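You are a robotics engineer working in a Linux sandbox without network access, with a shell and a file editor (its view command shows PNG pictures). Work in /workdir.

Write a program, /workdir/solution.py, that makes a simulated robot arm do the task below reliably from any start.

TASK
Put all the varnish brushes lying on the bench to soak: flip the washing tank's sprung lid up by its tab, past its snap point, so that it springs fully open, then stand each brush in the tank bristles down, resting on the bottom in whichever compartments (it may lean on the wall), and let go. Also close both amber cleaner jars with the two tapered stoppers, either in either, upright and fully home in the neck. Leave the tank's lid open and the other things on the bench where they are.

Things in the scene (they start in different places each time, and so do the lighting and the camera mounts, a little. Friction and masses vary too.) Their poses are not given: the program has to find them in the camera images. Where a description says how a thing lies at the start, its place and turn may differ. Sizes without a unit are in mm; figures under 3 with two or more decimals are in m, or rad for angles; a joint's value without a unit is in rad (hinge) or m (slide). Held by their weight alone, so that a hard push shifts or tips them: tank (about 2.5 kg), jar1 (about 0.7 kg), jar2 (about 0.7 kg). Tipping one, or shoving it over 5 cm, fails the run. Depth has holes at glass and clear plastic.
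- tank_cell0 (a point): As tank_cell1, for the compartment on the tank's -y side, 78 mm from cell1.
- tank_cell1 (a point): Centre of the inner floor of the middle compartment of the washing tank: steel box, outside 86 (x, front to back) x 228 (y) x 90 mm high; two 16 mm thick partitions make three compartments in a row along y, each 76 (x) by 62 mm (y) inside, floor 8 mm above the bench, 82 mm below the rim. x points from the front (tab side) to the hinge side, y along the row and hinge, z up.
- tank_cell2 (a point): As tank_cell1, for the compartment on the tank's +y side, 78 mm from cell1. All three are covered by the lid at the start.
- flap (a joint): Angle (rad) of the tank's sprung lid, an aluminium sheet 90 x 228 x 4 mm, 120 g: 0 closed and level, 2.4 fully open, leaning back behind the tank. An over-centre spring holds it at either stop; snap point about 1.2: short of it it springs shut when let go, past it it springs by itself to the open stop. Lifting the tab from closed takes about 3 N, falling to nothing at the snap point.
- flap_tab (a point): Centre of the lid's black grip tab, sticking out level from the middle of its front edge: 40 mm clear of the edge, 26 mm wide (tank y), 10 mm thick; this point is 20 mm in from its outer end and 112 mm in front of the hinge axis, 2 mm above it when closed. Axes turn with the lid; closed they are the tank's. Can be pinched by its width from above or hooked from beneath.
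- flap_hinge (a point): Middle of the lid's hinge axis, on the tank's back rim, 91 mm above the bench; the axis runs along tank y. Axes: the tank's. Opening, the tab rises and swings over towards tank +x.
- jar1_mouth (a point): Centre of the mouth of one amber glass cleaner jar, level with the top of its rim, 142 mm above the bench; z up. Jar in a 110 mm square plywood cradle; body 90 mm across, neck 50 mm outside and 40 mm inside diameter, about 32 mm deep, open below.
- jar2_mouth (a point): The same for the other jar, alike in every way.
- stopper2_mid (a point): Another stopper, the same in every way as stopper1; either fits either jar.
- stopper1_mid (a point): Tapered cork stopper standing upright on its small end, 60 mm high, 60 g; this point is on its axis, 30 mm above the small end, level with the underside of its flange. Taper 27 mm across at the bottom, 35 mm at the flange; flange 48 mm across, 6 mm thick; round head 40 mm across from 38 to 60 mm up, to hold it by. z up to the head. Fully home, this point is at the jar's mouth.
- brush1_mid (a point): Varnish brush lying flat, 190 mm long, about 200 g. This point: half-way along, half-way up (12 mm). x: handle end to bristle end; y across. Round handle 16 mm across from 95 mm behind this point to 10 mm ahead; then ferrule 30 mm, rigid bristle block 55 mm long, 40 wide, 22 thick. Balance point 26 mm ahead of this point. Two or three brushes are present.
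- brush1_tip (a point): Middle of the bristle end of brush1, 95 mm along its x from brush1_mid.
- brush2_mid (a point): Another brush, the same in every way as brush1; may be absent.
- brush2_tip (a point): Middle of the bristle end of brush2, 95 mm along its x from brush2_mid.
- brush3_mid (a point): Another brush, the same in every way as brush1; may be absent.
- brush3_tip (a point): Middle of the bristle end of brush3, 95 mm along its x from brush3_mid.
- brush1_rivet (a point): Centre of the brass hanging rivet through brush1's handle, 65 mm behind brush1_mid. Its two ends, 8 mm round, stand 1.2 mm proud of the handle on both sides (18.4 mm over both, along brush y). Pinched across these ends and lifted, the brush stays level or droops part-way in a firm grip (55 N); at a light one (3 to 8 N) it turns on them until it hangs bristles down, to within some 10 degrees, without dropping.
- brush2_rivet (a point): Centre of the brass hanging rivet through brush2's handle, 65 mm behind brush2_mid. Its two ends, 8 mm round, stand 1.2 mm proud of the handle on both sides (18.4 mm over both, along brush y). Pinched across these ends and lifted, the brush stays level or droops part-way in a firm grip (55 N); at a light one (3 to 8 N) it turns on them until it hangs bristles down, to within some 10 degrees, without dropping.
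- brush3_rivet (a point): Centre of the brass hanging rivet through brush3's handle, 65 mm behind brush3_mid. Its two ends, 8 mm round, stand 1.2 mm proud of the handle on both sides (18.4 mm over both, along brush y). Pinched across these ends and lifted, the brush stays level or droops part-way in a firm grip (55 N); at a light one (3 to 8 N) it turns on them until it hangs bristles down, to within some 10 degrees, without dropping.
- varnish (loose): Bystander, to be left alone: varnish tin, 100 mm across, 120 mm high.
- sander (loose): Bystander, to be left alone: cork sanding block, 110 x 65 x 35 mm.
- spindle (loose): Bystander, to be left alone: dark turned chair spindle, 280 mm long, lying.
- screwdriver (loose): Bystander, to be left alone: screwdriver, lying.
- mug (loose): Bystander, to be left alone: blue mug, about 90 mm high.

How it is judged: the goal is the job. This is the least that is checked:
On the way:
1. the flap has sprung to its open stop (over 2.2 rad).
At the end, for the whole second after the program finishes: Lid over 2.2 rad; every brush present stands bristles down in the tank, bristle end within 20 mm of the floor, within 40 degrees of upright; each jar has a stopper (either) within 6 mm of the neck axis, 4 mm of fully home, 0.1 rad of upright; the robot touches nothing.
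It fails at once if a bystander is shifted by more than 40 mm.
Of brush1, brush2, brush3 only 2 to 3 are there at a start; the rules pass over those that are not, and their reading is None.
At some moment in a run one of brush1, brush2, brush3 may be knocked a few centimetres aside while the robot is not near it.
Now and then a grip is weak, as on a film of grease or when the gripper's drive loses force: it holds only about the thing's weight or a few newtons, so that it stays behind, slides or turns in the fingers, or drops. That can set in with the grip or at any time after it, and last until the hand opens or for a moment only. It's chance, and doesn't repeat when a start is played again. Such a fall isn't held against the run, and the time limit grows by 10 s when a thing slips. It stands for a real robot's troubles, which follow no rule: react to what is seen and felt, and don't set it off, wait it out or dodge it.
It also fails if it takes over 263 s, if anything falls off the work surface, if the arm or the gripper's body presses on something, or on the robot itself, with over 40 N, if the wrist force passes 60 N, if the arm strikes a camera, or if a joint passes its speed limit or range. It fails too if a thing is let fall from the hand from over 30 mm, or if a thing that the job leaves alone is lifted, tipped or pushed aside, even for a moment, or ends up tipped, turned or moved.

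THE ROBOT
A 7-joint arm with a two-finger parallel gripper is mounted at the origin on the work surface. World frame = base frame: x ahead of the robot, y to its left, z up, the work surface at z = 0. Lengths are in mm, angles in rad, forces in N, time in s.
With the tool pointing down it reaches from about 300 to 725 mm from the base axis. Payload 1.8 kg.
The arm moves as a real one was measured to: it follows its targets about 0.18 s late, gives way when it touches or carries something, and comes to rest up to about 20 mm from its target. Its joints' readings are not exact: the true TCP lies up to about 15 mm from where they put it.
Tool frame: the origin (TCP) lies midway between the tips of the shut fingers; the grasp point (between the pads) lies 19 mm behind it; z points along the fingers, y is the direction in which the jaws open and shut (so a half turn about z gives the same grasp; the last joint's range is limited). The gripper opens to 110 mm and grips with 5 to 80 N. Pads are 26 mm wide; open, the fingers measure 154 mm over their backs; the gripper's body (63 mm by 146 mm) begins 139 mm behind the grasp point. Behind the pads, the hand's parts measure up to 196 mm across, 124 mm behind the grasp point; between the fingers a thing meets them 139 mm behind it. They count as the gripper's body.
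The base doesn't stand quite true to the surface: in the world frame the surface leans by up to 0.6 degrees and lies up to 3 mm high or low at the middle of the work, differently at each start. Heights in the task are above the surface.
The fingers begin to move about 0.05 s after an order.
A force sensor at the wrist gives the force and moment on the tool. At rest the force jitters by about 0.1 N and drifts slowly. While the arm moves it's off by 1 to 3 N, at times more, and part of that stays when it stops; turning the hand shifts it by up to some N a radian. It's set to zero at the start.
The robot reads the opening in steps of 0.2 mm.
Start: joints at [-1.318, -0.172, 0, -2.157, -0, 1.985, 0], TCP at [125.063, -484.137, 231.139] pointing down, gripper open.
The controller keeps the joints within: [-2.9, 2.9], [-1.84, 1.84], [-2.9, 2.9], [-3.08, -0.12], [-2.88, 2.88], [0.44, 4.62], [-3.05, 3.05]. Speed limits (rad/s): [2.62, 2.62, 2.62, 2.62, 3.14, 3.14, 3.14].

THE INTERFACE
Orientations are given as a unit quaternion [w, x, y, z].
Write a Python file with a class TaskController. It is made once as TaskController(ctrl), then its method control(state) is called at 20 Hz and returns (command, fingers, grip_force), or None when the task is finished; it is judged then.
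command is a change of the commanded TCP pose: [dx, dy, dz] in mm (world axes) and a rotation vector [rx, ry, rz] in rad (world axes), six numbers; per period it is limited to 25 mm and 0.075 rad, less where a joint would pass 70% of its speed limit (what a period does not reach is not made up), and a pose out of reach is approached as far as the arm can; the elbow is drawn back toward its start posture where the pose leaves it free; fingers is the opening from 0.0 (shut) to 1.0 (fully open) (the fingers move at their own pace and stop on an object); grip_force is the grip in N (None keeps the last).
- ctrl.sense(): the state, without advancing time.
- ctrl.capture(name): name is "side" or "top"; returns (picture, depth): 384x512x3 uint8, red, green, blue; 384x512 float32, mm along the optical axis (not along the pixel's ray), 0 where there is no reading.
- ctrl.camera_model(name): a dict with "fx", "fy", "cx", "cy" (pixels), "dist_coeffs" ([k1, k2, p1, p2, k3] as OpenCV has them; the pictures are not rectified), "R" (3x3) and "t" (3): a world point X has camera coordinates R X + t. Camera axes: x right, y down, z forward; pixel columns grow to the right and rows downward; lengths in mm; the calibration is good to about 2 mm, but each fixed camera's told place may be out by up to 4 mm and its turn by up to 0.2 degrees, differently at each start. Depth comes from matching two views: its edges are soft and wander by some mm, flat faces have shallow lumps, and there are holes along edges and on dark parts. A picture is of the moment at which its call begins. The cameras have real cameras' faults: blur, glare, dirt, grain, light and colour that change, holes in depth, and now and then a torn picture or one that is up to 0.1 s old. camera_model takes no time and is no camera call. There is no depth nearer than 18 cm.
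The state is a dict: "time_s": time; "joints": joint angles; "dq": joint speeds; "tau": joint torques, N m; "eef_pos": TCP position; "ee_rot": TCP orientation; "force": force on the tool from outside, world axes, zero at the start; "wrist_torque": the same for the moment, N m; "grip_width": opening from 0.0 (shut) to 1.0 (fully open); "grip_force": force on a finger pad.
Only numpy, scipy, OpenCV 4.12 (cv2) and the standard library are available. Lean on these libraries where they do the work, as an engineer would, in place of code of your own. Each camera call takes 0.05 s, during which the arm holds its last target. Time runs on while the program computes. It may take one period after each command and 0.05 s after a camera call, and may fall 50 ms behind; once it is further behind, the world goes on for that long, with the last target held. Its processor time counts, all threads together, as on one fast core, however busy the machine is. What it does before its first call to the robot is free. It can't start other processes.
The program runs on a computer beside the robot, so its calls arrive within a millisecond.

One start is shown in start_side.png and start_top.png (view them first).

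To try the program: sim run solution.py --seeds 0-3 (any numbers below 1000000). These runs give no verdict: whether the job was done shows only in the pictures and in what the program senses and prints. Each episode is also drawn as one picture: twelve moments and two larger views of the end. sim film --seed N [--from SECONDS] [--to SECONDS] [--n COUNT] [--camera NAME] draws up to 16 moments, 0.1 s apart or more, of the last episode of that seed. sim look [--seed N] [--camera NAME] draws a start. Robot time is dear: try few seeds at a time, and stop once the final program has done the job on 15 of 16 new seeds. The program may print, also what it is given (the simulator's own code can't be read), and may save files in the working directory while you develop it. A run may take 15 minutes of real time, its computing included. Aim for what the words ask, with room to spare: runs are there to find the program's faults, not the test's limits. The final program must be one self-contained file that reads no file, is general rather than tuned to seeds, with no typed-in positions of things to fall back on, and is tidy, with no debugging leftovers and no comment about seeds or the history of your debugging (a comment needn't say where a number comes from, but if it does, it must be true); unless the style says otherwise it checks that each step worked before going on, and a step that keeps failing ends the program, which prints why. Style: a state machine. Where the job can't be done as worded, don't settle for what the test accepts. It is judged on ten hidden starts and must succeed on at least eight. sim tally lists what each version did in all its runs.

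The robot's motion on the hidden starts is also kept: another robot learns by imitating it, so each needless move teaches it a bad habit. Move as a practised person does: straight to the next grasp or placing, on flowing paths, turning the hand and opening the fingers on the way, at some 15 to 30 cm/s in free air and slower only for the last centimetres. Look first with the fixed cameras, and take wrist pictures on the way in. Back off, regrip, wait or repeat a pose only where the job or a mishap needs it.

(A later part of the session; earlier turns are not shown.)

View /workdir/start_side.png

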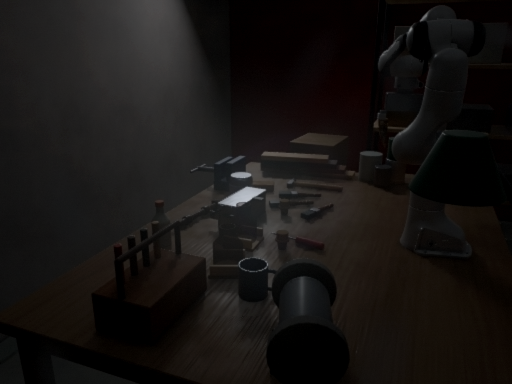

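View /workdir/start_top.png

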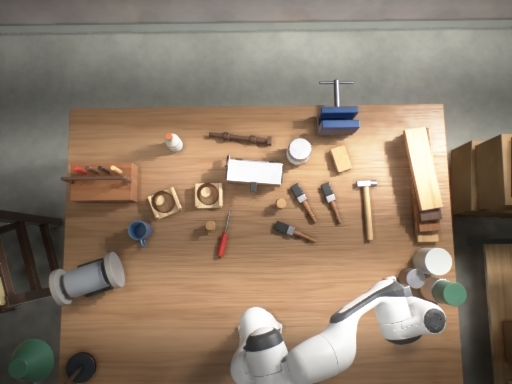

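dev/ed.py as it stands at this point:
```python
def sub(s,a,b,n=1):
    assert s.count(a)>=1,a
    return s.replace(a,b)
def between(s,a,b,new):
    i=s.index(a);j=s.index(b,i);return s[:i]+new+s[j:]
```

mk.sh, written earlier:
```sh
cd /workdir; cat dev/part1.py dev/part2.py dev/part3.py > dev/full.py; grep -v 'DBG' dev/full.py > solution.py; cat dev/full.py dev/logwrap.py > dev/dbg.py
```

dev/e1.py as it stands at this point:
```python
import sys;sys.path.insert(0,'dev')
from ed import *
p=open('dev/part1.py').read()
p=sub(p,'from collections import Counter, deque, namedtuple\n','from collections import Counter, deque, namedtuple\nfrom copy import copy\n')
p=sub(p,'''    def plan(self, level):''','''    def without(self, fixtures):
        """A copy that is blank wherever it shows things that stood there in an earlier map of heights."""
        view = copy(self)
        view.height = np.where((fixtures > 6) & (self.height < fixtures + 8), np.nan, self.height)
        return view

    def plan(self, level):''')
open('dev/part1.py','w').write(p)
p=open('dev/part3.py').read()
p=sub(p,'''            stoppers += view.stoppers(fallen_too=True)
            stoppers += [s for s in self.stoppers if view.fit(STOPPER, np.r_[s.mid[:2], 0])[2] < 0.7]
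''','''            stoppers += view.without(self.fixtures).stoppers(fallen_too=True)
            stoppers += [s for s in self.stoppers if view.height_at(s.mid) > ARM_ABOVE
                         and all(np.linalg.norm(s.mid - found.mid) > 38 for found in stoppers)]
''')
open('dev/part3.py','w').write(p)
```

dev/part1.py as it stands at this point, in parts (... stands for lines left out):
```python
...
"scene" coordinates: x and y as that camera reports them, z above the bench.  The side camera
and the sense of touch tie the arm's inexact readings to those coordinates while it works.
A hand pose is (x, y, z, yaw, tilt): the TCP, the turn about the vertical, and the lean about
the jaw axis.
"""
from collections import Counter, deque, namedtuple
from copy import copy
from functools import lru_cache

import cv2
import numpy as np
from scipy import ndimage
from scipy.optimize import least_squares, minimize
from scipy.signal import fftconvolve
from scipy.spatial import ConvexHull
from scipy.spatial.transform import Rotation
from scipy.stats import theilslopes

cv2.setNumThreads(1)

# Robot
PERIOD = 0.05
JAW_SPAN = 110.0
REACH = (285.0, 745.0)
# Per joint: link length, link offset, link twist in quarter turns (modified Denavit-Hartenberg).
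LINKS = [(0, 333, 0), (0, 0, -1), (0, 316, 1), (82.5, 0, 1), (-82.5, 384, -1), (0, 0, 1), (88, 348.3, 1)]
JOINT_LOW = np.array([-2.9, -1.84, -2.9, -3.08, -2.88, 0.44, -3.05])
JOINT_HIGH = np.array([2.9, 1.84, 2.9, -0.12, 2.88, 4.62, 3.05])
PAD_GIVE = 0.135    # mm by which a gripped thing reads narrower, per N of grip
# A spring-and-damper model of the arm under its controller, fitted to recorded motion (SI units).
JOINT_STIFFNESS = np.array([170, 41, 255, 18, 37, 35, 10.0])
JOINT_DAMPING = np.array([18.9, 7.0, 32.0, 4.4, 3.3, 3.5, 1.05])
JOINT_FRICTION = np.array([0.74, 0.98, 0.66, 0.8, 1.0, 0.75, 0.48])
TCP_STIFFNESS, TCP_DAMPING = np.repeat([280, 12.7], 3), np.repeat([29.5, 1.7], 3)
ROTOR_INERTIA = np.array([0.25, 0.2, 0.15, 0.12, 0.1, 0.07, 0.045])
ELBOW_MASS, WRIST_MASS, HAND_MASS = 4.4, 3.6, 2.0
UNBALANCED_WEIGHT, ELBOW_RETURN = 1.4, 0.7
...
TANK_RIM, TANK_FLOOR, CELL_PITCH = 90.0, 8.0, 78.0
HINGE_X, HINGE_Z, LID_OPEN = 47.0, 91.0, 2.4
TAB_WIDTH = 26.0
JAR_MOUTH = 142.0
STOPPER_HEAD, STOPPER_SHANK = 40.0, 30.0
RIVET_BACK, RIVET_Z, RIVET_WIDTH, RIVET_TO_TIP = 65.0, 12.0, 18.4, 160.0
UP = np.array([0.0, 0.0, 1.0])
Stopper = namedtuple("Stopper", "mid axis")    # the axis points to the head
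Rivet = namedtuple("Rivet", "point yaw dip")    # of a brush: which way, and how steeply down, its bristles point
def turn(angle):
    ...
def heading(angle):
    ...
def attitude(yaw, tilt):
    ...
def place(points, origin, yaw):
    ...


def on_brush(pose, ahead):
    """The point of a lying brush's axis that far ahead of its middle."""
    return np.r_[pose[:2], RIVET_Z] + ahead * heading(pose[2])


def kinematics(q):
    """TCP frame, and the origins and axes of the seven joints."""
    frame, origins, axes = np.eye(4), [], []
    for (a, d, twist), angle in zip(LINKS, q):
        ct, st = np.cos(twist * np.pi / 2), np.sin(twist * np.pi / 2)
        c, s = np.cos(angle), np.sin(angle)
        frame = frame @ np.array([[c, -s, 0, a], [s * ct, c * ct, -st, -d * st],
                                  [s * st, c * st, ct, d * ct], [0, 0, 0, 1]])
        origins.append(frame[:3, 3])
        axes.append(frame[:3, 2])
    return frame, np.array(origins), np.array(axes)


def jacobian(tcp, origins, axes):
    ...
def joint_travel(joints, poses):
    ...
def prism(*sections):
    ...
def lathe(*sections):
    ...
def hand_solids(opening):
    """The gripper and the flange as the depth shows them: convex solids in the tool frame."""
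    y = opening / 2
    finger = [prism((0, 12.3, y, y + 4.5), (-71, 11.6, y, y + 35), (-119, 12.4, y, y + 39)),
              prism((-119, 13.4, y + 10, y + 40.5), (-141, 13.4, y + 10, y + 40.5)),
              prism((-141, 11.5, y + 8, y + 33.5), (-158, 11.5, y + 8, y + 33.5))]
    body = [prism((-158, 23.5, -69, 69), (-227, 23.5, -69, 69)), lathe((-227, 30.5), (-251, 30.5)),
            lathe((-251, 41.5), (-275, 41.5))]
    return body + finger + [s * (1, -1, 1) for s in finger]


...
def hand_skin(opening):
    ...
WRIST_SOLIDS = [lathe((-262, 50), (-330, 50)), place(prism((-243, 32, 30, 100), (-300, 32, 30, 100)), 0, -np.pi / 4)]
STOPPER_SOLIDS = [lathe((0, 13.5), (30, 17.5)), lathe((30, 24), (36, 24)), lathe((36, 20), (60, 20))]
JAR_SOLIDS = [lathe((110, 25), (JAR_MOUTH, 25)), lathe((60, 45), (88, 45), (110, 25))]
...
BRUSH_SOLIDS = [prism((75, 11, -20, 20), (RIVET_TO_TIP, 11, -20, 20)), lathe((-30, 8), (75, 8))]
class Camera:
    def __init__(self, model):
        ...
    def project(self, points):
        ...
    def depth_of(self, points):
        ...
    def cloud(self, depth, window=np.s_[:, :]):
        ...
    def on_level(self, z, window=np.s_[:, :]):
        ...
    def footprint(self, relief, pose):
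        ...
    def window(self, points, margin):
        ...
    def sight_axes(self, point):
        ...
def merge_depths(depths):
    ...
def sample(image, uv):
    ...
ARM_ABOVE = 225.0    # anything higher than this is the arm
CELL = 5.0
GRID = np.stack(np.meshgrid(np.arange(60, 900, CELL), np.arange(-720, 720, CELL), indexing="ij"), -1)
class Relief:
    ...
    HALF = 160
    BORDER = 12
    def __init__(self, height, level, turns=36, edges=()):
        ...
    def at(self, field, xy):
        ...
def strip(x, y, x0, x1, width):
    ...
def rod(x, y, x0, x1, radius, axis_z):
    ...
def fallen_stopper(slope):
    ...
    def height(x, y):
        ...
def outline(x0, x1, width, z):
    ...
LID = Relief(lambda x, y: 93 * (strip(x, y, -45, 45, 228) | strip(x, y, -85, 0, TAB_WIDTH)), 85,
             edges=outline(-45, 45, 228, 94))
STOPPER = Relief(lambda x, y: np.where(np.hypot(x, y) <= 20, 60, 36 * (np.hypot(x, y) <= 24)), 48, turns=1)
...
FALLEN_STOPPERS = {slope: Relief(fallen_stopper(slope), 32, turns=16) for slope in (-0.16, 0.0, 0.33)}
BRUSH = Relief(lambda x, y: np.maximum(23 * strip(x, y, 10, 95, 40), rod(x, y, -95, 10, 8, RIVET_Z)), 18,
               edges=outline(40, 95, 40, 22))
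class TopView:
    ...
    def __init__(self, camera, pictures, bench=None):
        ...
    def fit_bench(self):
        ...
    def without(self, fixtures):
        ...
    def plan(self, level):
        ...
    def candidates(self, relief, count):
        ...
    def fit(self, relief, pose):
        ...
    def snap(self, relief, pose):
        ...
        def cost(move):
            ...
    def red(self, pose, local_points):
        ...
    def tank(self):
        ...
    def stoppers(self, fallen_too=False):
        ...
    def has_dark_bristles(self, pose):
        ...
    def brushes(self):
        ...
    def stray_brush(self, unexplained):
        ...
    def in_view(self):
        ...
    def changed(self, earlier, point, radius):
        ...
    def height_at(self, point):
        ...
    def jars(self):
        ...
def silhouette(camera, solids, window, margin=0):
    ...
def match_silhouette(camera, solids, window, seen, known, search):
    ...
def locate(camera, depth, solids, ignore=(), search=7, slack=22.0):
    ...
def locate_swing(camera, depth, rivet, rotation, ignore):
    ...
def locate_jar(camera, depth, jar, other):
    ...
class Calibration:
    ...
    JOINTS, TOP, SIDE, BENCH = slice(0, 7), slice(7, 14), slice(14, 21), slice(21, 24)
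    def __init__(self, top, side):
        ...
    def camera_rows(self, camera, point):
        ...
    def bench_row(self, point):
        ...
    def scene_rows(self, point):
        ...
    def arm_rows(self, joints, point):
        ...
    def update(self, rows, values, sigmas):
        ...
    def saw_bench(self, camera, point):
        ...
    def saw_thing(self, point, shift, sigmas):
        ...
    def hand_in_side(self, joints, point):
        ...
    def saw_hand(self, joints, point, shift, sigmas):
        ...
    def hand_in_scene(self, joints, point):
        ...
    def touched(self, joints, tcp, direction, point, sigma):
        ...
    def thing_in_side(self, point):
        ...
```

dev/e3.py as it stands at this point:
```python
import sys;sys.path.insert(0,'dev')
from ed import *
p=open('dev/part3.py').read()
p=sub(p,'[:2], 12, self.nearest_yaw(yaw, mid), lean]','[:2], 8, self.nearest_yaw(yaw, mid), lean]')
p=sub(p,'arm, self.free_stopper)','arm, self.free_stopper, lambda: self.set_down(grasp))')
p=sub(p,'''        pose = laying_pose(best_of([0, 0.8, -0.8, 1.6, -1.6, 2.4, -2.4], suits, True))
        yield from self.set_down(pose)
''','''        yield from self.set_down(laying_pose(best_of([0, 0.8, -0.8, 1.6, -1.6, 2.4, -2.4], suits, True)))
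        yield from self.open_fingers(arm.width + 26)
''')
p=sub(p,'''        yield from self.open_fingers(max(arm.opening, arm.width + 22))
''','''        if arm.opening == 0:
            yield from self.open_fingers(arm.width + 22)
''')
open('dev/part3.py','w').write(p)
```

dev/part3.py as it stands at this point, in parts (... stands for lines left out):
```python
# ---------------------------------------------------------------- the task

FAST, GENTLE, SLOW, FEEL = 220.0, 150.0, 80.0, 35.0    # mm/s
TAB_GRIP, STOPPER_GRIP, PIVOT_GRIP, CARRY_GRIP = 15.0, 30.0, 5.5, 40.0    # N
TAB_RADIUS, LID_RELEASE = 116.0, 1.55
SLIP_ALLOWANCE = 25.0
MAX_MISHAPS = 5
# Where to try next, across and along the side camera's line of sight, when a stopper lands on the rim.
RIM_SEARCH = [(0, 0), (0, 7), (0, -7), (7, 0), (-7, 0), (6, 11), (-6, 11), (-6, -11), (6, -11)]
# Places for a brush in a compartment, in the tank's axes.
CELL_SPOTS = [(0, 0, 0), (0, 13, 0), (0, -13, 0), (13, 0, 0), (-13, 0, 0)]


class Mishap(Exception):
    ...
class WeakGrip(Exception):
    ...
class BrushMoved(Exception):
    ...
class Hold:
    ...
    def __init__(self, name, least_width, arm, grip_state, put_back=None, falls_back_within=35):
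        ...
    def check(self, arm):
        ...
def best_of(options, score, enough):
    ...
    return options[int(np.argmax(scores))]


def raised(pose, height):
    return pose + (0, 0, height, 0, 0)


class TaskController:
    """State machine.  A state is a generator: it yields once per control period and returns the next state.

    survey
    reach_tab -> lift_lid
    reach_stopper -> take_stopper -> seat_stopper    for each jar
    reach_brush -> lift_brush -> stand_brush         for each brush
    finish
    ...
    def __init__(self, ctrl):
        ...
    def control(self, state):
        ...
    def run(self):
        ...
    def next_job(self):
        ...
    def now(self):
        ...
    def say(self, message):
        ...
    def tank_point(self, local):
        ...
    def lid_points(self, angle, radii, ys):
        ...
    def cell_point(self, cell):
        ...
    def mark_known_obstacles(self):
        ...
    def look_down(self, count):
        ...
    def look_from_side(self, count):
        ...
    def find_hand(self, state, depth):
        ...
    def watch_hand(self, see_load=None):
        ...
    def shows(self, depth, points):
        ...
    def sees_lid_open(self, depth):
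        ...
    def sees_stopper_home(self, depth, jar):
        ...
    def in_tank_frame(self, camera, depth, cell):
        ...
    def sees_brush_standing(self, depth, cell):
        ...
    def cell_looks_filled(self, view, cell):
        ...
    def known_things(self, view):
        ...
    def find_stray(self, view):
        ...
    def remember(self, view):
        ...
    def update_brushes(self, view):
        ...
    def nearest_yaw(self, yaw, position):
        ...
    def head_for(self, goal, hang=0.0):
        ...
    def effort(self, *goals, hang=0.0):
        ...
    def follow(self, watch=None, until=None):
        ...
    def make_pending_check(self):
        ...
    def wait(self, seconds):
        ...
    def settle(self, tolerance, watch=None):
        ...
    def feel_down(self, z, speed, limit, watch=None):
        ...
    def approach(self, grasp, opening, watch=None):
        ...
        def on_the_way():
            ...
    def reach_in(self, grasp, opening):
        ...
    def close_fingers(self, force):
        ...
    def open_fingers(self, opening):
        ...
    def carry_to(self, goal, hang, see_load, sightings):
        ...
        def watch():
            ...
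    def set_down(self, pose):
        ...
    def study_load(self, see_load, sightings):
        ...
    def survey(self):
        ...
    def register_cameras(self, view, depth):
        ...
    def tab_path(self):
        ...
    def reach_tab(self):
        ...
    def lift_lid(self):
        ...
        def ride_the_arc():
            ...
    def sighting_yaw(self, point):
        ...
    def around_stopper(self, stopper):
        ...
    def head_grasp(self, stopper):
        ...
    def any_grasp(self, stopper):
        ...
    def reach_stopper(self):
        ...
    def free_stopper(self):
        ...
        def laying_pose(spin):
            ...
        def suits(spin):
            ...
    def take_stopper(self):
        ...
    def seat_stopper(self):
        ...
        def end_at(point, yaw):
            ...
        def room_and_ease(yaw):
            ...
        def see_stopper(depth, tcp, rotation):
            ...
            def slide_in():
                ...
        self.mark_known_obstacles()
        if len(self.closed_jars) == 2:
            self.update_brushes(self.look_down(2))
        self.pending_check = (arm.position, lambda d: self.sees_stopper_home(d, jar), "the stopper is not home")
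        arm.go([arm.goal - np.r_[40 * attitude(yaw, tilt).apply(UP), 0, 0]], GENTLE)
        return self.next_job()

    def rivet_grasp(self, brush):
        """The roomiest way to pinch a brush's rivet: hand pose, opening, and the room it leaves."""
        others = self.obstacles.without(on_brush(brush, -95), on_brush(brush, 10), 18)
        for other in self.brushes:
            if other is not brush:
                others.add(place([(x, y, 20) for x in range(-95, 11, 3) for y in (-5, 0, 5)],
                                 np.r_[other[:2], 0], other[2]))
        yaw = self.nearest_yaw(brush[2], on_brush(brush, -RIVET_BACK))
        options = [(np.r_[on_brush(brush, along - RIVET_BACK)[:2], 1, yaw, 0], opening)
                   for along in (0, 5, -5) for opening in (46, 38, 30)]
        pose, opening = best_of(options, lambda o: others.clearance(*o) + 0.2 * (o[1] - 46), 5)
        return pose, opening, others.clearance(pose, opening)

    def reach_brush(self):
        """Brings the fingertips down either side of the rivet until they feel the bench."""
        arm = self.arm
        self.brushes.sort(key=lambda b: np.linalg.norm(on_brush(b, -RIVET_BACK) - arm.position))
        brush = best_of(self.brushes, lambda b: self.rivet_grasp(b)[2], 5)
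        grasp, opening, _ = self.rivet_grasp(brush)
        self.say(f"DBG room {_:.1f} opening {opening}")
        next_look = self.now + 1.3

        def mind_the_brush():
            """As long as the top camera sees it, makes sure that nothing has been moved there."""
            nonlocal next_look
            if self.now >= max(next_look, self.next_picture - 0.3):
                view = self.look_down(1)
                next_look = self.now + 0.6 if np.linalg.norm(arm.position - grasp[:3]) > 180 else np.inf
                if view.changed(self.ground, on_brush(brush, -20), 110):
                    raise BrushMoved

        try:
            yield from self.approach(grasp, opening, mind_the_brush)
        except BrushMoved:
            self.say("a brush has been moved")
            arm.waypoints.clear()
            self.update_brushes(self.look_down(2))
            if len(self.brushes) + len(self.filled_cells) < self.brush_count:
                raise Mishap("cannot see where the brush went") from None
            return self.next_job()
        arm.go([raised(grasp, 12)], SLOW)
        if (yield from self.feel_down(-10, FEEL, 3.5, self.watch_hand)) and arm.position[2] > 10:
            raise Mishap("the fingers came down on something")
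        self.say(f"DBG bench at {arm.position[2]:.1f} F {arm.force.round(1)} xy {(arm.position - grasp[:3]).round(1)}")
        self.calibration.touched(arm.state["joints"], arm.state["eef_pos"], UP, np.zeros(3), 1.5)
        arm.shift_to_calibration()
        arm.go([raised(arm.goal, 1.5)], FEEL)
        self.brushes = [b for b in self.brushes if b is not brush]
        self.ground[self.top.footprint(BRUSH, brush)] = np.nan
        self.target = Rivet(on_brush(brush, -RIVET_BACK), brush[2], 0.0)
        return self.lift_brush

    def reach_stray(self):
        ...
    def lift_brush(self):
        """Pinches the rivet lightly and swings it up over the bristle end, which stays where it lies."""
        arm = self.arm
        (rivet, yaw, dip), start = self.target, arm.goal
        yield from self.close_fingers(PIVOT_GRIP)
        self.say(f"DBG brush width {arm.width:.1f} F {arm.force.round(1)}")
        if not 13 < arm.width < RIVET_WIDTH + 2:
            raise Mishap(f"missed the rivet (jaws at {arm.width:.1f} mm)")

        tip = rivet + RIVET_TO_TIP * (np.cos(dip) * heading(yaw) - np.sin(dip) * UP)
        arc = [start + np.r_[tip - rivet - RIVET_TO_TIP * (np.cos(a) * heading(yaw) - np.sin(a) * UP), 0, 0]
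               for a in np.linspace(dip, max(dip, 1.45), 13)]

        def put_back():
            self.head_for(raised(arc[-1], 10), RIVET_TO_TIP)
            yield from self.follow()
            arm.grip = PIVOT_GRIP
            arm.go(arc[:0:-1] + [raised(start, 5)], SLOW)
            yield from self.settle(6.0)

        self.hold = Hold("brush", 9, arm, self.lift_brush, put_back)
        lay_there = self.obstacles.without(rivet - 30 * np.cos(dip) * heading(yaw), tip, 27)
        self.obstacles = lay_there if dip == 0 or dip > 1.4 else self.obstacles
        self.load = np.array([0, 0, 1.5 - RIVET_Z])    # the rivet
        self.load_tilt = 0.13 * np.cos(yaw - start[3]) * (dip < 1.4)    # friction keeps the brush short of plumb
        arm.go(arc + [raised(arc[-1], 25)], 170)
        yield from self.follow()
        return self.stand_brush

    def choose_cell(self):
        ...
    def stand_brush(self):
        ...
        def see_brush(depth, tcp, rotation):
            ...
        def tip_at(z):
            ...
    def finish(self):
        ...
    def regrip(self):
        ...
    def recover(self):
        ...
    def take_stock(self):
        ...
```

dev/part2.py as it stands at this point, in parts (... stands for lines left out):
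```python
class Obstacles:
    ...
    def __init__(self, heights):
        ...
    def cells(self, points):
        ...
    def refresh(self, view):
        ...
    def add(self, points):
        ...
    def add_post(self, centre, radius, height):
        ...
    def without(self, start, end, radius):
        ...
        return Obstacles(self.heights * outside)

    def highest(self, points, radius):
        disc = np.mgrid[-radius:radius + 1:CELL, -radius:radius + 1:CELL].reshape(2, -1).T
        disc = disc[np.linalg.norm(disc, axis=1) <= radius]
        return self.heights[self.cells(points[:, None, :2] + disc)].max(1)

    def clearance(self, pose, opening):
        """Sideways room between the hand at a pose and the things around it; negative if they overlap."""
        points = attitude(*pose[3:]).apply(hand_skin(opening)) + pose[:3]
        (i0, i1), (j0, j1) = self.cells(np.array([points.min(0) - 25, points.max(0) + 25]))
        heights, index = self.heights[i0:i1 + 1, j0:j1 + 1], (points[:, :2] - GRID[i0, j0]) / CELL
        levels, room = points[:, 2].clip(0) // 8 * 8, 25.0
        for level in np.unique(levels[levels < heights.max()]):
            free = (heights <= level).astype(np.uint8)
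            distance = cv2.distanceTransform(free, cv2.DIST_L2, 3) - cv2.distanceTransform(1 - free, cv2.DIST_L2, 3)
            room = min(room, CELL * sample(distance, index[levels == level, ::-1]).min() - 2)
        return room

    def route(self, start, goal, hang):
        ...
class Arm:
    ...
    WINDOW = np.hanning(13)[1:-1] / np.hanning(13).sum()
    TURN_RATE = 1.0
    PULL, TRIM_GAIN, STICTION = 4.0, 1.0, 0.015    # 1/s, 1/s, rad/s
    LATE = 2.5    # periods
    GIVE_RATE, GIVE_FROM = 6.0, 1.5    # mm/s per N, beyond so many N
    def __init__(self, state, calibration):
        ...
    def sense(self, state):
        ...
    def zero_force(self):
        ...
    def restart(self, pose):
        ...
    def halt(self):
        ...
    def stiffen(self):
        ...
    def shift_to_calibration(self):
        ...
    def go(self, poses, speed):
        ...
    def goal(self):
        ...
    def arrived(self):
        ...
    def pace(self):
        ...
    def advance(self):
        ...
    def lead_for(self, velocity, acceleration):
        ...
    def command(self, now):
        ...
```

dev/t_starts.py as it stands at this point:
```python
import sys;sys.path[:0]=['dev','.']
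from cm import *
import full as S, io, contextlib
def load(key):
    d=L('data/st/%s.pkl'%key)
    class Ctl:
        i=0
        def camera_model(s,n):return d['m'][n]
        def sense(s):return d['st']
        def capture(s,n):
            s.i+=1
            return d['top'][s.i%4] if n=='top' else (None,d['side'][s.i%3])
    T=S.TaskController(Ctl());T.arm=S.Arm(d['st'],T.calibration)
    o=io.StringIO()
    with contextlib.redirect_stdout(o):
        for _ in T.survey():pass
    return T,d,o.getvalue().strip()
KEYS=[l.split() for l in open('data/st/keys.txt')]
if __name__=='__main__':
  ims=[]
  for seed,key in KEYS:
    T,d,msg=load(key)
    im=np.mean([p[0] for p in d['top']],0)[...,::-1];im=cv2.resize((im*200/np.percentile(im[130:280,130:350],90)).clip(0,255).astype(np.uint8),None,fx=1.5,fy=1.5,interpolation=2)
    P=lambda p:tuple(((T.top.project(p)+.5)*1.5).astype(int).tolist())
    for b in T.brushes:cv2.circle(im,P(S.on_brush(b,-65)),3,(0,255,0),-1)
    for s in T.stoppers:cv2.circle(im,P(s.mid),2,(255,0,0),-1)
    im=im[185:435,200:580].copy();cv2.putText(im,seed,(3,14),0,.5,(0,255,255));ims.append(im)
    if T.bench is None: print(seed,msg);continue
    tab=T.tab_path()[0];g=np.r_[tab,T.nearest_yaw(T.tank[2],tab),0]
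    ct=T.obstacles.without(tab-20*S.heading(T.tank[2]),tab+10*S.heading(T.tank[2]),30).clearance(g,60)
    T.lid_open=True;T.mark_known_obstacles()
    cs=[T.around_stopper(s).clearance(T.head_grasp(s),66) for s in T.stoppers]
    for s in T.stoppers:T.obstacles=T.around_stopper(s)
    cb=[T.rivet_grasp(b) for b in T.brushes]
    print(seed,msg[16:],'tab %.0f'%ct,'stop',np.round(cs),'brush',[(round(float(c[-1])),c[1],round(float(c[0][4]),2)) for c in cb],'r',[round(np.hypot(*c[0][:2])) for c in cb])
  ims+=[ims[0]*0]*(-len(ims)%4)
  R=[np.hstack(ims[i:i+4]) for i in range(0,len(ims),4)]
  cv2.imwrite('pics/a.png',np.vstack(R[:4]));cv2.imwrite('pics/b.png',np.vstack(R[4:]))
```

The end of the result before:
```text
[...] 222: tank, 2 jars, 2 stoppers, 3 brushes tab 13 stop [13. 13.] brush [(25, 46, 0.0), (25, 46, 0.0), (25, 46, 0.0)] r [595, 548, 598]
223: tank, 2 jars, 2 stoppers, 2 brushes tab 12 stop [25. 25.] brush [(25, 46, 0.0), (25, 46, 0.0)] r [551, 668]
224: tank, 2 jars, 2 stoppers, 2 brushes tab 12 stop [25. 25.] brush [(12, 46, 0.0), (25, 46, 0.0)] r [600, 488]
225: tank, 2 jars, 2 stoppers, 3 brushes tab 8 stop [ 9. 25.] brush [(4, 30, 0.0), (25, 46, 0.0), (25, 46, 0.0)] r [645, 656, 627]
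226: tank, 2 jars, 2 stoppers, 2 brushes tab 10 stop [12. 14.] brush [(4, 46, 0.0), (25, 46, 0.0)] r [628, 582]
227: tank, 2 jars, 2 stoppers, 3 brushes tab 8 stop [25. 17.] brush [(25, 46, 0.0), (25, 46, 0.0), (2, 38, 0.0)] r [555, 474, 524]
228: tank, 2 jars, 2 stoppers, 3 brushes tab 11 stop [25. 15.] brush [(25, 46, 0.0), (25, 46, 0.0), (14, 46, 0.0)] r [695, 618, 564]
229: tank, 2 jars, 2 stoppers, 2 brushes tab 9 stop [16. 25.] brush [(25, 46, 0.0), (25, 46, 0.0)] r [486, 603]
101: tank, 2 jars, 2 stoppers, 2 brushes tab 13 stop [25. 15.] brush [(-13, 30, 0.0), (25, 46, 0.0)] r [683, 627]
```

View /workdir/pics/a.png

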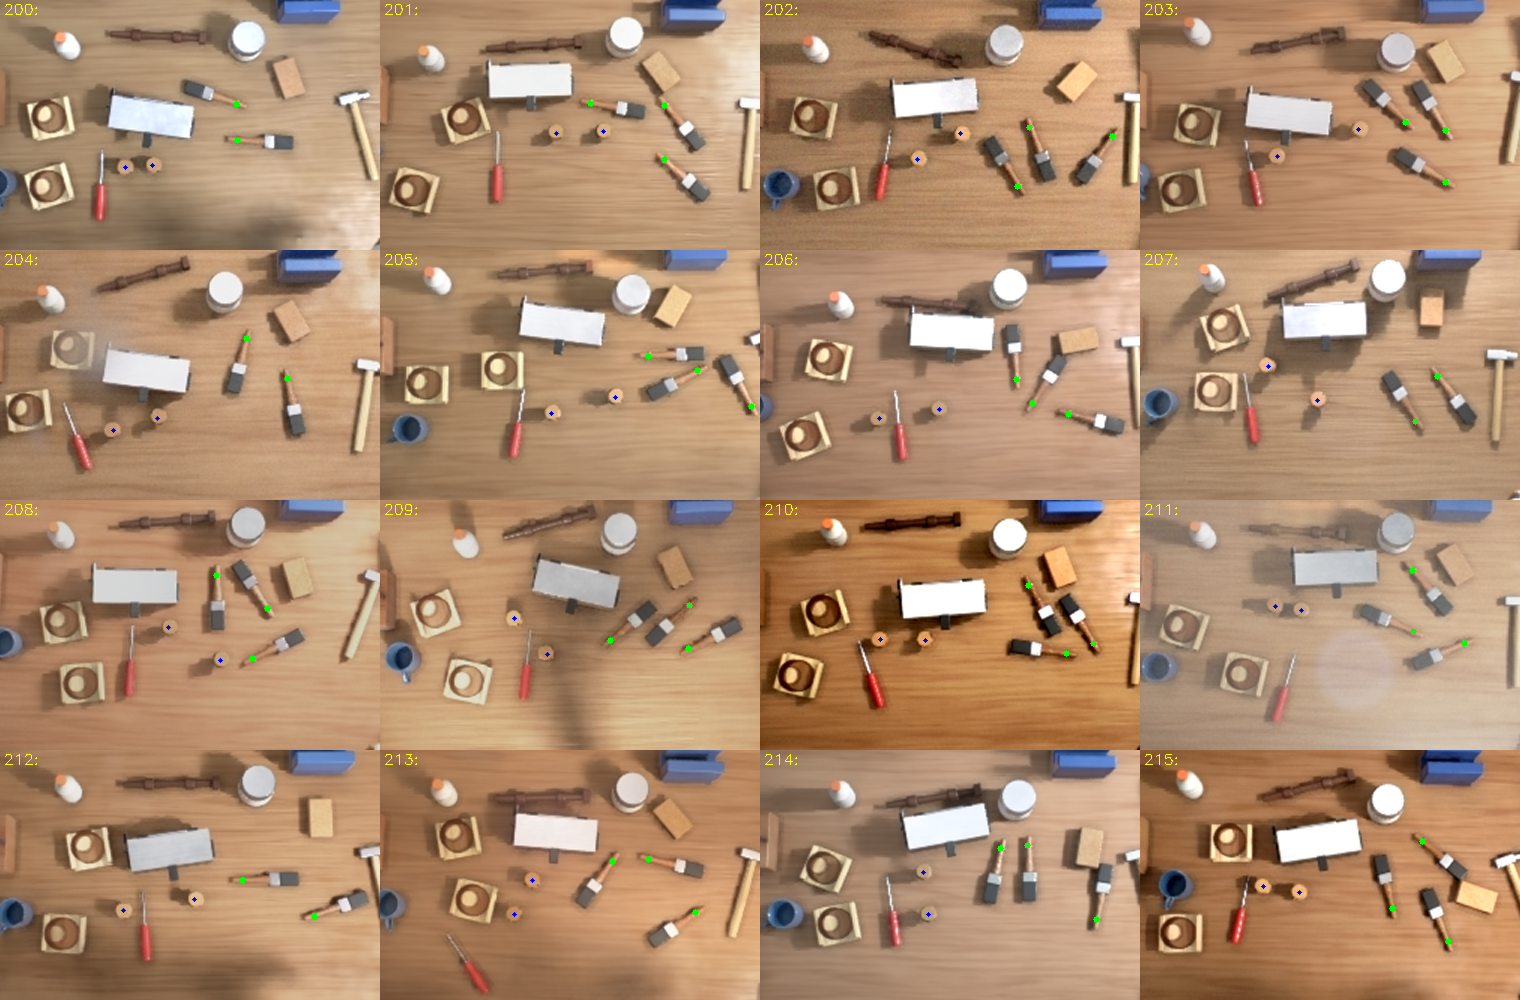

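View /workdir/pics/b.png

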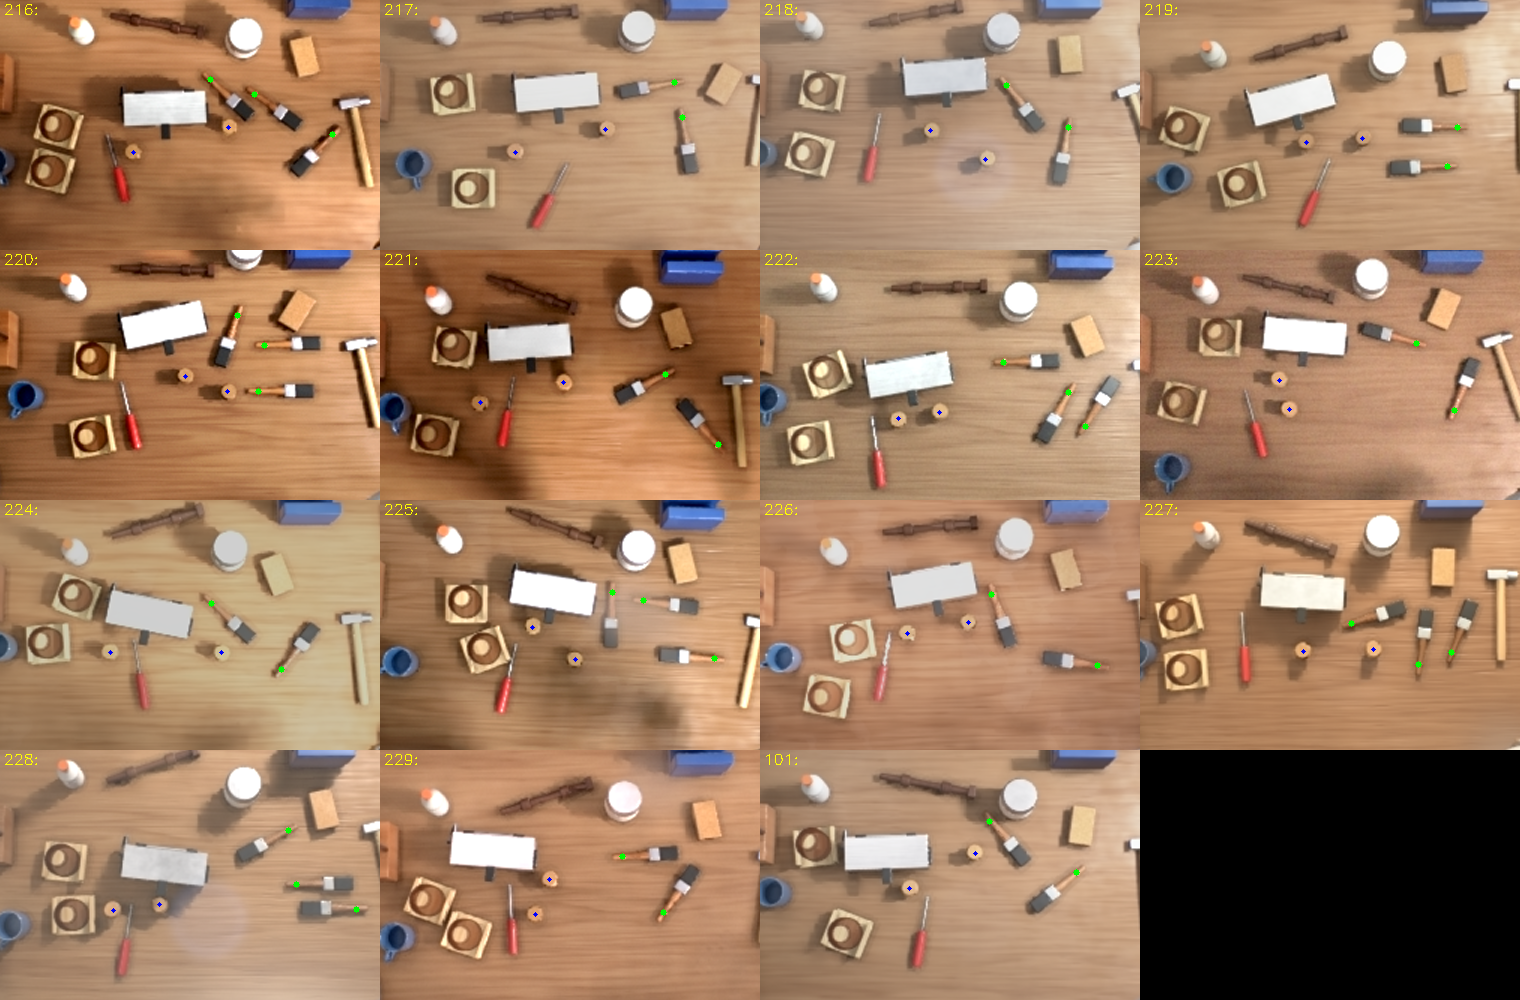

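```bash
cd /workdir && cat > dev/e4.py <<'E'
import sys;sys.path.insert(0,'dev')
from ed import *
p=open('dev/part1.py').read()
p=sub(p,'JAW_SPAN = 110.0\n','JAW_SPAN, HALF_FINGER = 110.0, 12.3\n')
p=sub(p,'prism((0, 12.3, y, y + 4.5)','prism((0, HALF_FINGER, y, y + 4.5)')
open('dev/part1.py','w').write(p)
p=open('dev/part3.py').read()
p=sub(p,'''class TaskController:''','''def swing_path(rivet, grasp):
    """Hand poses that raise a rivet over its brush's bristle end, while the hand comes upright."""
    point, yaw, dip = rivet
    held_at = attitude(*grasp[3:]).inv().apply(point - grasp[:3])
    poses = []
    for angle in np.linspace(dip, max(dip, 1.45), 13):
        rise = np.sin(angle) - np.sin(dip)
        advance = RIVET_TO_TIP * (np.cos(dip) - np.cos(angle)) - 14 * rise    # the bristles tip no further forward
        turned = grasp[3], grasp[4] * np.cos(angle)
        tcp = point + advance * heading(yaw) + RIVET_TO_TIP * rise * UP - attitude(*turned).apply(held_at)
        poses.append(np.r_[tcp, turned])
    return poses


class TaskController:''')
p=between(p,'    def rivet_grasp(','        next_look = self.now + 1.3','''    def rivet_grasp(self, brush):
        """A way to pinch a brush's rivet, upright if there is room: hand pose, opening, and the room it leaves."""
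        others = self.obstacles.without(on_brush(brush, -95), on_brush(brush, 10), 18)
        others = others.without(on_brush(brush, 25), on_brush(brush, 80), 20)
        for other in self.brushes:
            if other is not brush:
                others.add(place([(x, y, 20) for x in range(-95, 11, 3) for y in (-5, 0, 5)],
                                 np.r_[other[:2], 0], other[2]))
        rivet = Rivet(on_brush(brush, -RIVET_BACK), brush[2], 0.0)
        yaw, options = self.nearest_yaw(rivet.yaw, rivet.point), []
        for lean in (0, 0.3, -0.3, 0.55, -0.55, 0.8, -0.8):
            for along in ((0,) if lean else (0, 5, -5)):
                corner = HALF_FINGER * np.sin(lean)
                pose = np.r_[(rivet.point + (along + corner) * heading(yaw))[:2], 1 + abs(corner), yaw, lean]
                openings = (46, 38, 32)
                opening = best_of(openings, lambda o: others.clearance(pose, o), ENOUGH_ROOM)
                room = min([others.clearance(pose, opening)]
                           + [others.clearance(p, 18) for p in swing_path(rivet, pose)[2:7:2]])
                options.append((pose, opening, room if lean == 0 or self.effort(pose) < np.inf else -np.inf))
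                if options[-1][2] >= ENOUGH_ROOM:
                    return options[-1]
        return max(options, key=lambda o: o[2] - 3 * abs(o[0][4]))

    def reach_brush(self):
        """Brings the fingertips down either side of the rivet until they feel the bench."""
        arm, ways = self.arm, []
        for brush in sorted(self.brushes, key=lambda b: np.linalg.norm(on_brush(b, -RIVET_BACK) - arm.position)):
            ways.append((brush, *self.rivet_grasp(brush)))
            if ways[-1][3] >= ENOUGH_ROOM:
                break
        brush, grasp, opening, _ = max(ways, key=lambda way: way[3])
        self.say(f"DBG room {_:.1f} opening {opening} tilt {grasp[4]}")
''')
p=sub(p,'SLIP_ALLOWANCE = 25.0\n','SLIP_ALLOWANCE, ENOUGH_ROOM = 25.0, 7.0\n')
p=sub(p,'''feel_down(-10, FEEL, 3.5, self.watch_hand)) and arm.position[2] > 10:''','''feel_down(grasp[2] - 11, FEEL, 3.5, self.watch_hand)) and arm.position[2] > grasp[2] + 9:''')
p=sub(p,'UP, np.zeros(3), 1.5)','UP, grasp[:3] - UP, 1.5)')
p=between(p,'''        tip = rivet + RIVET_TO_TIP''','''        def put_back():
            self.head_for(raised(arc''','''        arc = swing_path(self.target, start)

''')
p=sub(p,'''        lay_there = self.obstacles.without(rivet - 30 * np.cos(dip) * heading(yaw), tip, 27)
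        self.obstacles = lay_there if dip == 0 or dip > 1.4 else self.obstacles
        self.load = np.array([0, 0, 1.5 - RIVET_Z])    # the rivet
''','''        if dip == 0 or dip > 1.4:    # it leans on nothing, so its place will be clear
            along = np.cos(dip) * heading(yaw)
            self.obstacles = self.obstacles.without(rivet - 30 * along, rivet + RIVET_TO_TIP * along, 27)
        self.load = attitude(*start[3:]).inv().apply(rivet - start[:3]) * (1, 0, 1)    # the rivet
''')
open('dev/part3.py','w').write(p)
E
python dev/e4.py; sh dev/mk.sh; python dev/t_starts.py | cut -d' ' -f1,12- ; cat > dev/t_knock.py <<'E'
from t_starts import *
import time
g=np.random.default_rng(0);res=[]
for seed,key in KEYS:
    T,d,msg=load(key);T.lid_open=True;T.closed_jars={0,1}
    for s in T.stoppers:T.obstacles=T.around_stopper(s)
    for b in T.brushes:T.obstacles=T.obstacles.without(S.on_brush(b,-95),S.on_brush(b,85),30)
    T.mark_known_obstacles();B=T.brushes
    T.arm.restart(np.r_[500,100,250,0,0.]);T.arm.state=dict(T.arm.state,joints=np.array([.2,.1,0,-1.7,0,1.8,.2]))
    for b in B:
        for k in range(6):
            n=b+np.r_[35*S.heading(g.uniform(0,6.3))[:2],g.uniform(-.3,.3)]
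            pts=S.place([(x,y,0) for x in range(-95,96,5) for y in ((-5,5) if x<10 else (-17,17))],np.r_[n[:2],0],n[2])
            if T.obstacles.heights[T.obstacles.cells(pts)].max()>0:continue
            T.brushes=[n];t=time.time();c=T.rivet_grasp(n);res.append((c[2],c[0][4],time.time()-t))
            if c[2]<3:print(seed,c)
res=np.array(res);print(len(res),(res[:,0]<0).mean(),(res[:,0]<3).mean(),(res[:,1]!=0).mean(),np.percentile(res[:,2],[50,90,100]))
E
cd /workdir; PYTHONPATH=dev python dev/t_knock.py
```

```text
200: [25. 16.] brush [(25, 46, 0.0), (25, 46, 0.0)] r [501, 604]
201: [25. 25.] brush [(11, 46, 0.0), (25, 46, 0.0), (25, 46, 0.0)] r [667, 611, 525]
202: [19. 25.] brush [(25, 46, 0.0), (19, 46, 0.0), (25, 46, 0.0)] r [593, 705, 426]
203: [25. 17.] brush [(25, 46, 0.0), (25, 46, 0.0), (25, 46, 0.0)] r [608, 485, 580]
204: [25. 17.] brush [(25, 46, 0.0), (25, 46, 0.0)] r [689, 622]
205: [25. 25.] brush [(25, 46, 0.0), (25, 46, 0.0), (7, 32, 0.55)] r [617, 657, 644]
206: [25. 25.] brush [(25, 46, 0.0), (20, 46, 0.0), (25, 46, 0.0)] r [535, 512, 560]
207: [25. 25.] brush [(25, 46, 0.0), (25, 46, 0.0)] r [605, 461]
208: [25. 15.] brush [(10, 46, 0.0), (25, 46, 0.0), (25, 46, 0.0)] r [665, 466, 615]
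209: [25. 25.] brush [(25, 46, 0.0), (25, 46, 0.0), (19, 46, 0.0)] r [563, 502, 672]
210: [25. 19.] brush [(25, 46, 0.0), (19, 46, 0.0), (25, 46, 0.0)] r [563, 634, 689]
211: [16. 25.] brush [(25, 46, 0.0), (25, 46, 0.0), (25, 46, 0.0)] r [600, 547, 710]
212: [25. 20.] brush [(25, 46, 0.0), (25, 46, 0.0)] r [534, 538]
213: [25. 25.] brush [(25, 46, 0.0), (10, 32, -0.3), (25, 46, 0.0)] r [638, 593, 579]
214: [25. 14.] brush [(25, 46, 0.0), (8, 38, 0.0), (25, 46, 0.0)] r [655, 621, 575]
215: [25. 25.] brush [(25, 46, 0.0), (25, 46, 0.0), (25, 46, 0.0)] r [502, 709, 490]
216: [25. 17.] brush [(-10, 32, -0.55), (9, 38, 0.0), (25, 46, 0.0)] r [647, 626, 631]
217: [25. 13.] brush [(25, 46, 0.0), (25, 46, 0.0)] r [710, 626]
218: [25. 25.] brush [(25, 46, 0.0), (16, 46, 0.0)] r [620, 654]
219: [25. 16.] brush [(25, 46, 0.0), (25, 46, 0.0)] r [518, 627]
220: [18. 25.] brush [(25, 46, 0.0), (25, 46, 0.0), (25, 46, 0.0)] r [702, 499, 632]
221: [14. 25.] brush [(25, 46, 0.0), (17, 46, 0.0)] r [622, 558]
222: [13. 13.] brush [(25, 46, 0.0), (25, 46, 0.0), (25, 46, 0.0)] r [595, 548, 598]
223: [25. 25.] brush [(25, 46, 0.0), (25, 46, 0.0)] r [551, 668]
224: [25. 25.] brush [(12, 46, 0.0), (25, 46, 0.0)] r [600, 488]
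225: [ 9. 25.] brush [(4, 32, 0.0), (25, 46, 0.0), (25, 46, 0.0)] r [645, 656, 627]
226: [12. 14.] brush [(8, 38, 0.3), (25, 46, 0.0)] r [635, 582]
227: [25. 17.] brush [(25, 46, 0.0), (25, 46, 0.0), (8, 38, -0.3)] r [555, 474, 520]
228: [25. 15.] brush [(25, 46, 0.0), (25, 46, 0.0), (14, 46, 0.0)] r [695, 618, 564]
229: [16. 25.] brush [(25, 46, 0.0), (25, 46, 0.0)] r [486, 603]
101: [25. 15.] brush [(-9, 32, 0.3), (25, 46, 0.0)] r [677, 627]
Traceback (most recent call last):
  File "/workdir/dev/t_knock.py", line 1, in <module>
    from t_starts import *
  File "/workdir/dev/t_starts.py", line 2, in <module>
    from cm import *
  File "/workdir/dev/cm.py", line 1, in <module>
    import pickle,numpy as np,cv2,warnings
ModuleNotFoundError: No module named 'cv2'
```

```bash
cd /workdir && cat > dev/e5.py <<'E'
import sys;sys.path.insert(0,'dev')
from ed import *
p=open('dev/part1.py').read()
p=sub(p,'JAW_SPAN, HALF_FINGER = 110.0, 12.3\n','JAW_SPAN = 110.0\n')
p=sub(p,'prism((0, HALF_FINGER, y, y + 4.5)','prism((0, 12.3, y, y + 4.5)')
p=sub(p,'''def kinematics(q):''','''def brush_outline(pose):
    """Points along the upper edges of a lying brush."""
    edges = [(x, side * (6 if x < 10 else 19), 20) for x in range(-95, 96, 3) for side in (-1, 0, 1)]
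    return place(edges, np.r_[pose[:2], 0], pose[2])


def kinematics(q):''')
open('dev/part1.py','w').write(p)
p=open('dev/part2.py').read()
p=sub(p,'''    def clearance(self''','''    def gaps(self):
        """How far each cell is from the nearest thing."""
        return CELL * ndimage.distance_transform_edt(self.heights == 0)

    def clearance(self''')
open('dev/part2.py','w').write(p)
p=open('dev/part3.py').read()
p=between(p,'def swing_path(','class TaskController:','''def swing_path(grasp, yaw, dip):
    """Hand poses that raise a brush's rivet over its bristle end, which tips no further forward than it lay."""
    angles = np.linspace(dip, max(dip, 1.45), 13)
    rises = np.sin(angles) - np.sin(dip)
    advances = RIVET_TO_TIP * (np.cos(dip) - np.cos(angles)) - 14 * rises
    return [grasp + np.r_[advance * heading(yaw) + RIVET_TO_TIP * rise * UP, 0, 0]
            for advance, rise in zip(advances, rises)]


''')
p=sub(p,'swing_path(self.target, start)','swing_path(start, yaw, dip)')
p=between(p,'    def rivet_grasp(','        arm.go([raised(grasp, 12)], SLOW)','''    def around_brush(self, brush):
        others = self.obstacles.without(on_brush(brush, -95), on_brush(brush, 10), 18)
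        others = others.without(on_brush(brush, 22), on_brush(brush, 85), 28)
        for other in self.brushes:
            if other is not brush:
                others.add(brush_outline(other))
        return others

    def rivet_grasp(self, brush, others):
        """The roomiest way to pinch a brush's rivet: hand pose, opening, and the room it leaves."""
        yaw = self.nearest_yaw(brush[2], on_brush(brush, -RIVET_BACK))
        options = [(np.r_[on_brush(brush, along - RIVET_BACK)[:2], 1, yaw, 0], opening)
                   for along in (0, 5, -5) for opening in (46, 38, 32)]
        pose, opening = best_of(options, lambda o: others.clearance(*o), ENOUGH_ROOM + 3)
        rising = [others.clearance(p, RIVET_WIDTH) for p in swing_path(pose, brush[2], 0)[2:7:2]]
        return pose, opening, min(others.clearance(pose, opening), *rising)

    def way_out(self, brush, others):
        """A pose and opening to take a hemmed-in brush, and a short slide that frees its rivet; or None."""
        yaw = self.nearest_yaw(brush[2], on_brush(brush, 0))
        options = [(np.r_[on_brush(brush, along)[:2], 4, yaw, 0], opening)
                   for along, opening in ((-10, 46), (26, 64), (65, 64), (-10, 34))]
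        grasp, opening = best_of(options, lambda o: others.clearance(*o), 2 * ENOUGH_ROOM)
        edges, gaps = brush_outline(brush), others.gaps()
        least_gap = np.clip(gaps[others.cells(edges)].min(), CELL, 12)
        for distance, angle in product((45, 75, 110, 150), (0, 0.6, -0.6, 1.2, -1.2, 1.8, -1.8, 2.4, -2.4, np.pi)):
            slide = distance * heading(brush[2] + angle)
            steps = np.linspace(0, slide, 7)
            if (gaps[others.cells(edges + steps[1:, None])].min() >= least_gap
                    and REACH[0] + 60 < np.linalg.norm(on_brush(brush, -RIVET_BACK) + slide) < REACH[1] - 35
                    and all(others.clearance(grasp + np.r_[s, 0, 0], opening) >= ENOUGH_ROOM for s in steps[::2])
                    and self.rivet_grasp(brush + slide, others)[2] >= 3 * ENOUGH_ROOM):
                return grasp, opening, slide
        return None

    def reach_brush(self):
        """Brings the fingertips down either side of the rivet until they feel the bench."""
        arm = self.arm
        self.brushes.sort(key=lambda b: np.linalg.norm(on_brush(b, -RIVET_BACK) - arm.position))
        brush = best_of(self.brushes, lambda b: self.rivet_grasp(b, self.around_brush(b))[2], ENOUGH_ROOM + 3)
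        others = self.around_brush(brush)
        grasp, opening, room = self.rivet_grasp(brush, others)
        way_out = self.way_out(brush, others) if room < ENOUGH_ROOM else None
        self.say(f"DBG room {room:.1f} opening {opening} way out {way_out}")
        if way_out:
            grasp, opening, slide = way_out
        elif room < 0:
            raise Mishap("there is no room to take the brush")
        next_look = self.now + 1.3

        def mind_the_brush():
            """As long as the top camera sees it, makes sure that nothing has been moved there."""
            nonlocal next_look
            if self.now >= max(next_look, self.next_picture - 0.3):
                view = self.look_down(1)
                next_look = self.now + 0.6 if np.linalg.norm(arm.position - grasp[:3]) > 180 else np.inf
                if view.changed(self.ground, on_brush(brush, -20), 110):
                    raise BrushMoved

        try:
            yield from self.approach(grasp, opening, mind_the_brush)
        except BrushMoved:
            self.say("a brush has been moved")
            arm.waypoints.clear()
            self.update_brushes(self.look_down(2))
            if len(self.brushes) + len(self.filled_cells) < self.brush_count:
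                raise Mishap("cannot see where the brush went") from None
            return self.next_job()
''')
p=sub(p,'''feel_down(grasp[2] - 11, FEEL, 3.5, self.watch_hand)) and arm.position[2] > grasp[2] + 9:''','''feel_down(-10, FEEL, 3.5, self.watch_hand)) and arm.position[2] > 10:''')
p=sub(p,'UP, grasp[:3] - UP, 1.5)','UP, np.zeros(3), 1.5)')
p=sub(p,'''        self.target = Rivet(on_brush(brush, -RIVET_BACK), brush[2], 0.0)
        return self.lift_brush
''','''        if way_out:
            self.obstacles, self.target = others, (brush, opening, slide)
            return self.free_brush
        self.target = Rivet(on_brush(brush, -RIVET_BACK), brush[2], 0.0)
        return self.lift_brush

    def free_brush(self):
        """Slides a brush into the open, just clear of the bench, and lets go."""
        arm = self.arm
        (brush, opening, slide), start = self.target, arm.goal
        end = start + np.r_[slide, 0, 0]
        yield from self.close_fingers(CARRY_GRIP)
        if arm.width < 12:
            raise Mishap(f"missed the brush (jaws at {arm.width:.1f} mm)")
        self.hold = Hold("brush", 9, arm, self.free_brush)
        arm.go([raised(start, 8), raised(end, 8), raised(end, 2)], GENTLE)
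        yield from self.settle(3.0)
        yield from self.open_fingers(opening)
        self.say("brush moved into the open")
        self.brushes.append(brush + slide)
        self.ground[self.top.footprint(BRUSH, brush + slide)] = np.nan
        return self.reach_brush
''')
p=sub(p,'SLIP_ALLOWANCE, ENOUGH_ROOM = 25.0, 7.0','SLIP_ALLOWANCE, ENOUGH_ROOM = 25.0, 5.0')
p=sub(p,'''    reach_brush -> lift_brush -> stand_brush         for each brush
''','''    reach_brush -> lift_brush -> stand_brush         for each brush; free_brush first if its rivet is hemmed in
''')
p=sub(p,'self.load = attitude(*start[3:]).inv().apply(rivet - start[:3]) * (1, 0, 1)    # the rivet','self.load = np.array([0, 0, 1.5 - RIVET_Z])    # the rivet')
open('dev/part3.py','w').write(p)
p=open('dev/part1.py').read()
p=sub(p,'from functools import lru_cache\n','from functools import lru_cache\nfrom itertools import product\n')
open('dev/part1.py','w').write(p)
t=open('dev/t_starts.py').read()
t=sub(t,'cb=[T.rivet_grasp(b) for b in T.brushes]','''cb=[T.rivet_grasp(b,T.around_brush(b)) for b in T.brushes]
    for b,c in zip(T.brushes,cb):
        if c[2]<5:
            o=T.around_brush(b);w=T.way_out(b,o);print('      WAY',seed,round(c[2]),w and (round((w[0][:2]-b[:2])@S.heading(b[2])[:2]),w[1],w[2],o.clearance(*w[:2])))''')
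open('dev/t_starts.py','w').write(t)
t=open('dev/t_knock.py').read()
t=between(t,'T.brushes=[n];','res=np.array','''T.brushes=[n];t=time.time();o=T.around_brush(n);c=T.rivet_grasp(n,o);w=T.way_out(n,o) if c[2]<5 else 1;res.append((c[2],w is None,time.time()-t))
            if w is None:print(seed,c)
''').replace('(res[:,0]<3)','(res[:,0]<5)')
open('dev/t_knock.py','w').write(t)
E
python dev/e5.py; sh dev/mk.sh; python dev/t_starts.py | grep WAY ; python dev/t_knock.py
```

```text
      WAY 205: 0 (-10, 46, array([-38.95,  22.54,   0.  ]), np.float32(11.057251))
      WAY 213: 0 (-10, 46, array([-45.  ,   0.39,   0.  ]), np.float32(16.141659))
      WAY 216: -20 (-10, 46, array([-102.94, -109.1 ,    0.  ]), np.float32(12.394636))
      WAY 225: 4 (65, 64, array([-62.5 , -41.45,   0.  ]), 25.0)
      WAY 227: 3 (-10, 46, array([ 34.82, -28.5 ,   0.  ]), 25.0)
      WAY 101: -14 (26, 64, array([-39.47,  21.62,   0.  ]), np.float32(24.380999))
454 0.03524229074889868 0.05066079295154185 0.0 [0.01 0.01 0.19]
```

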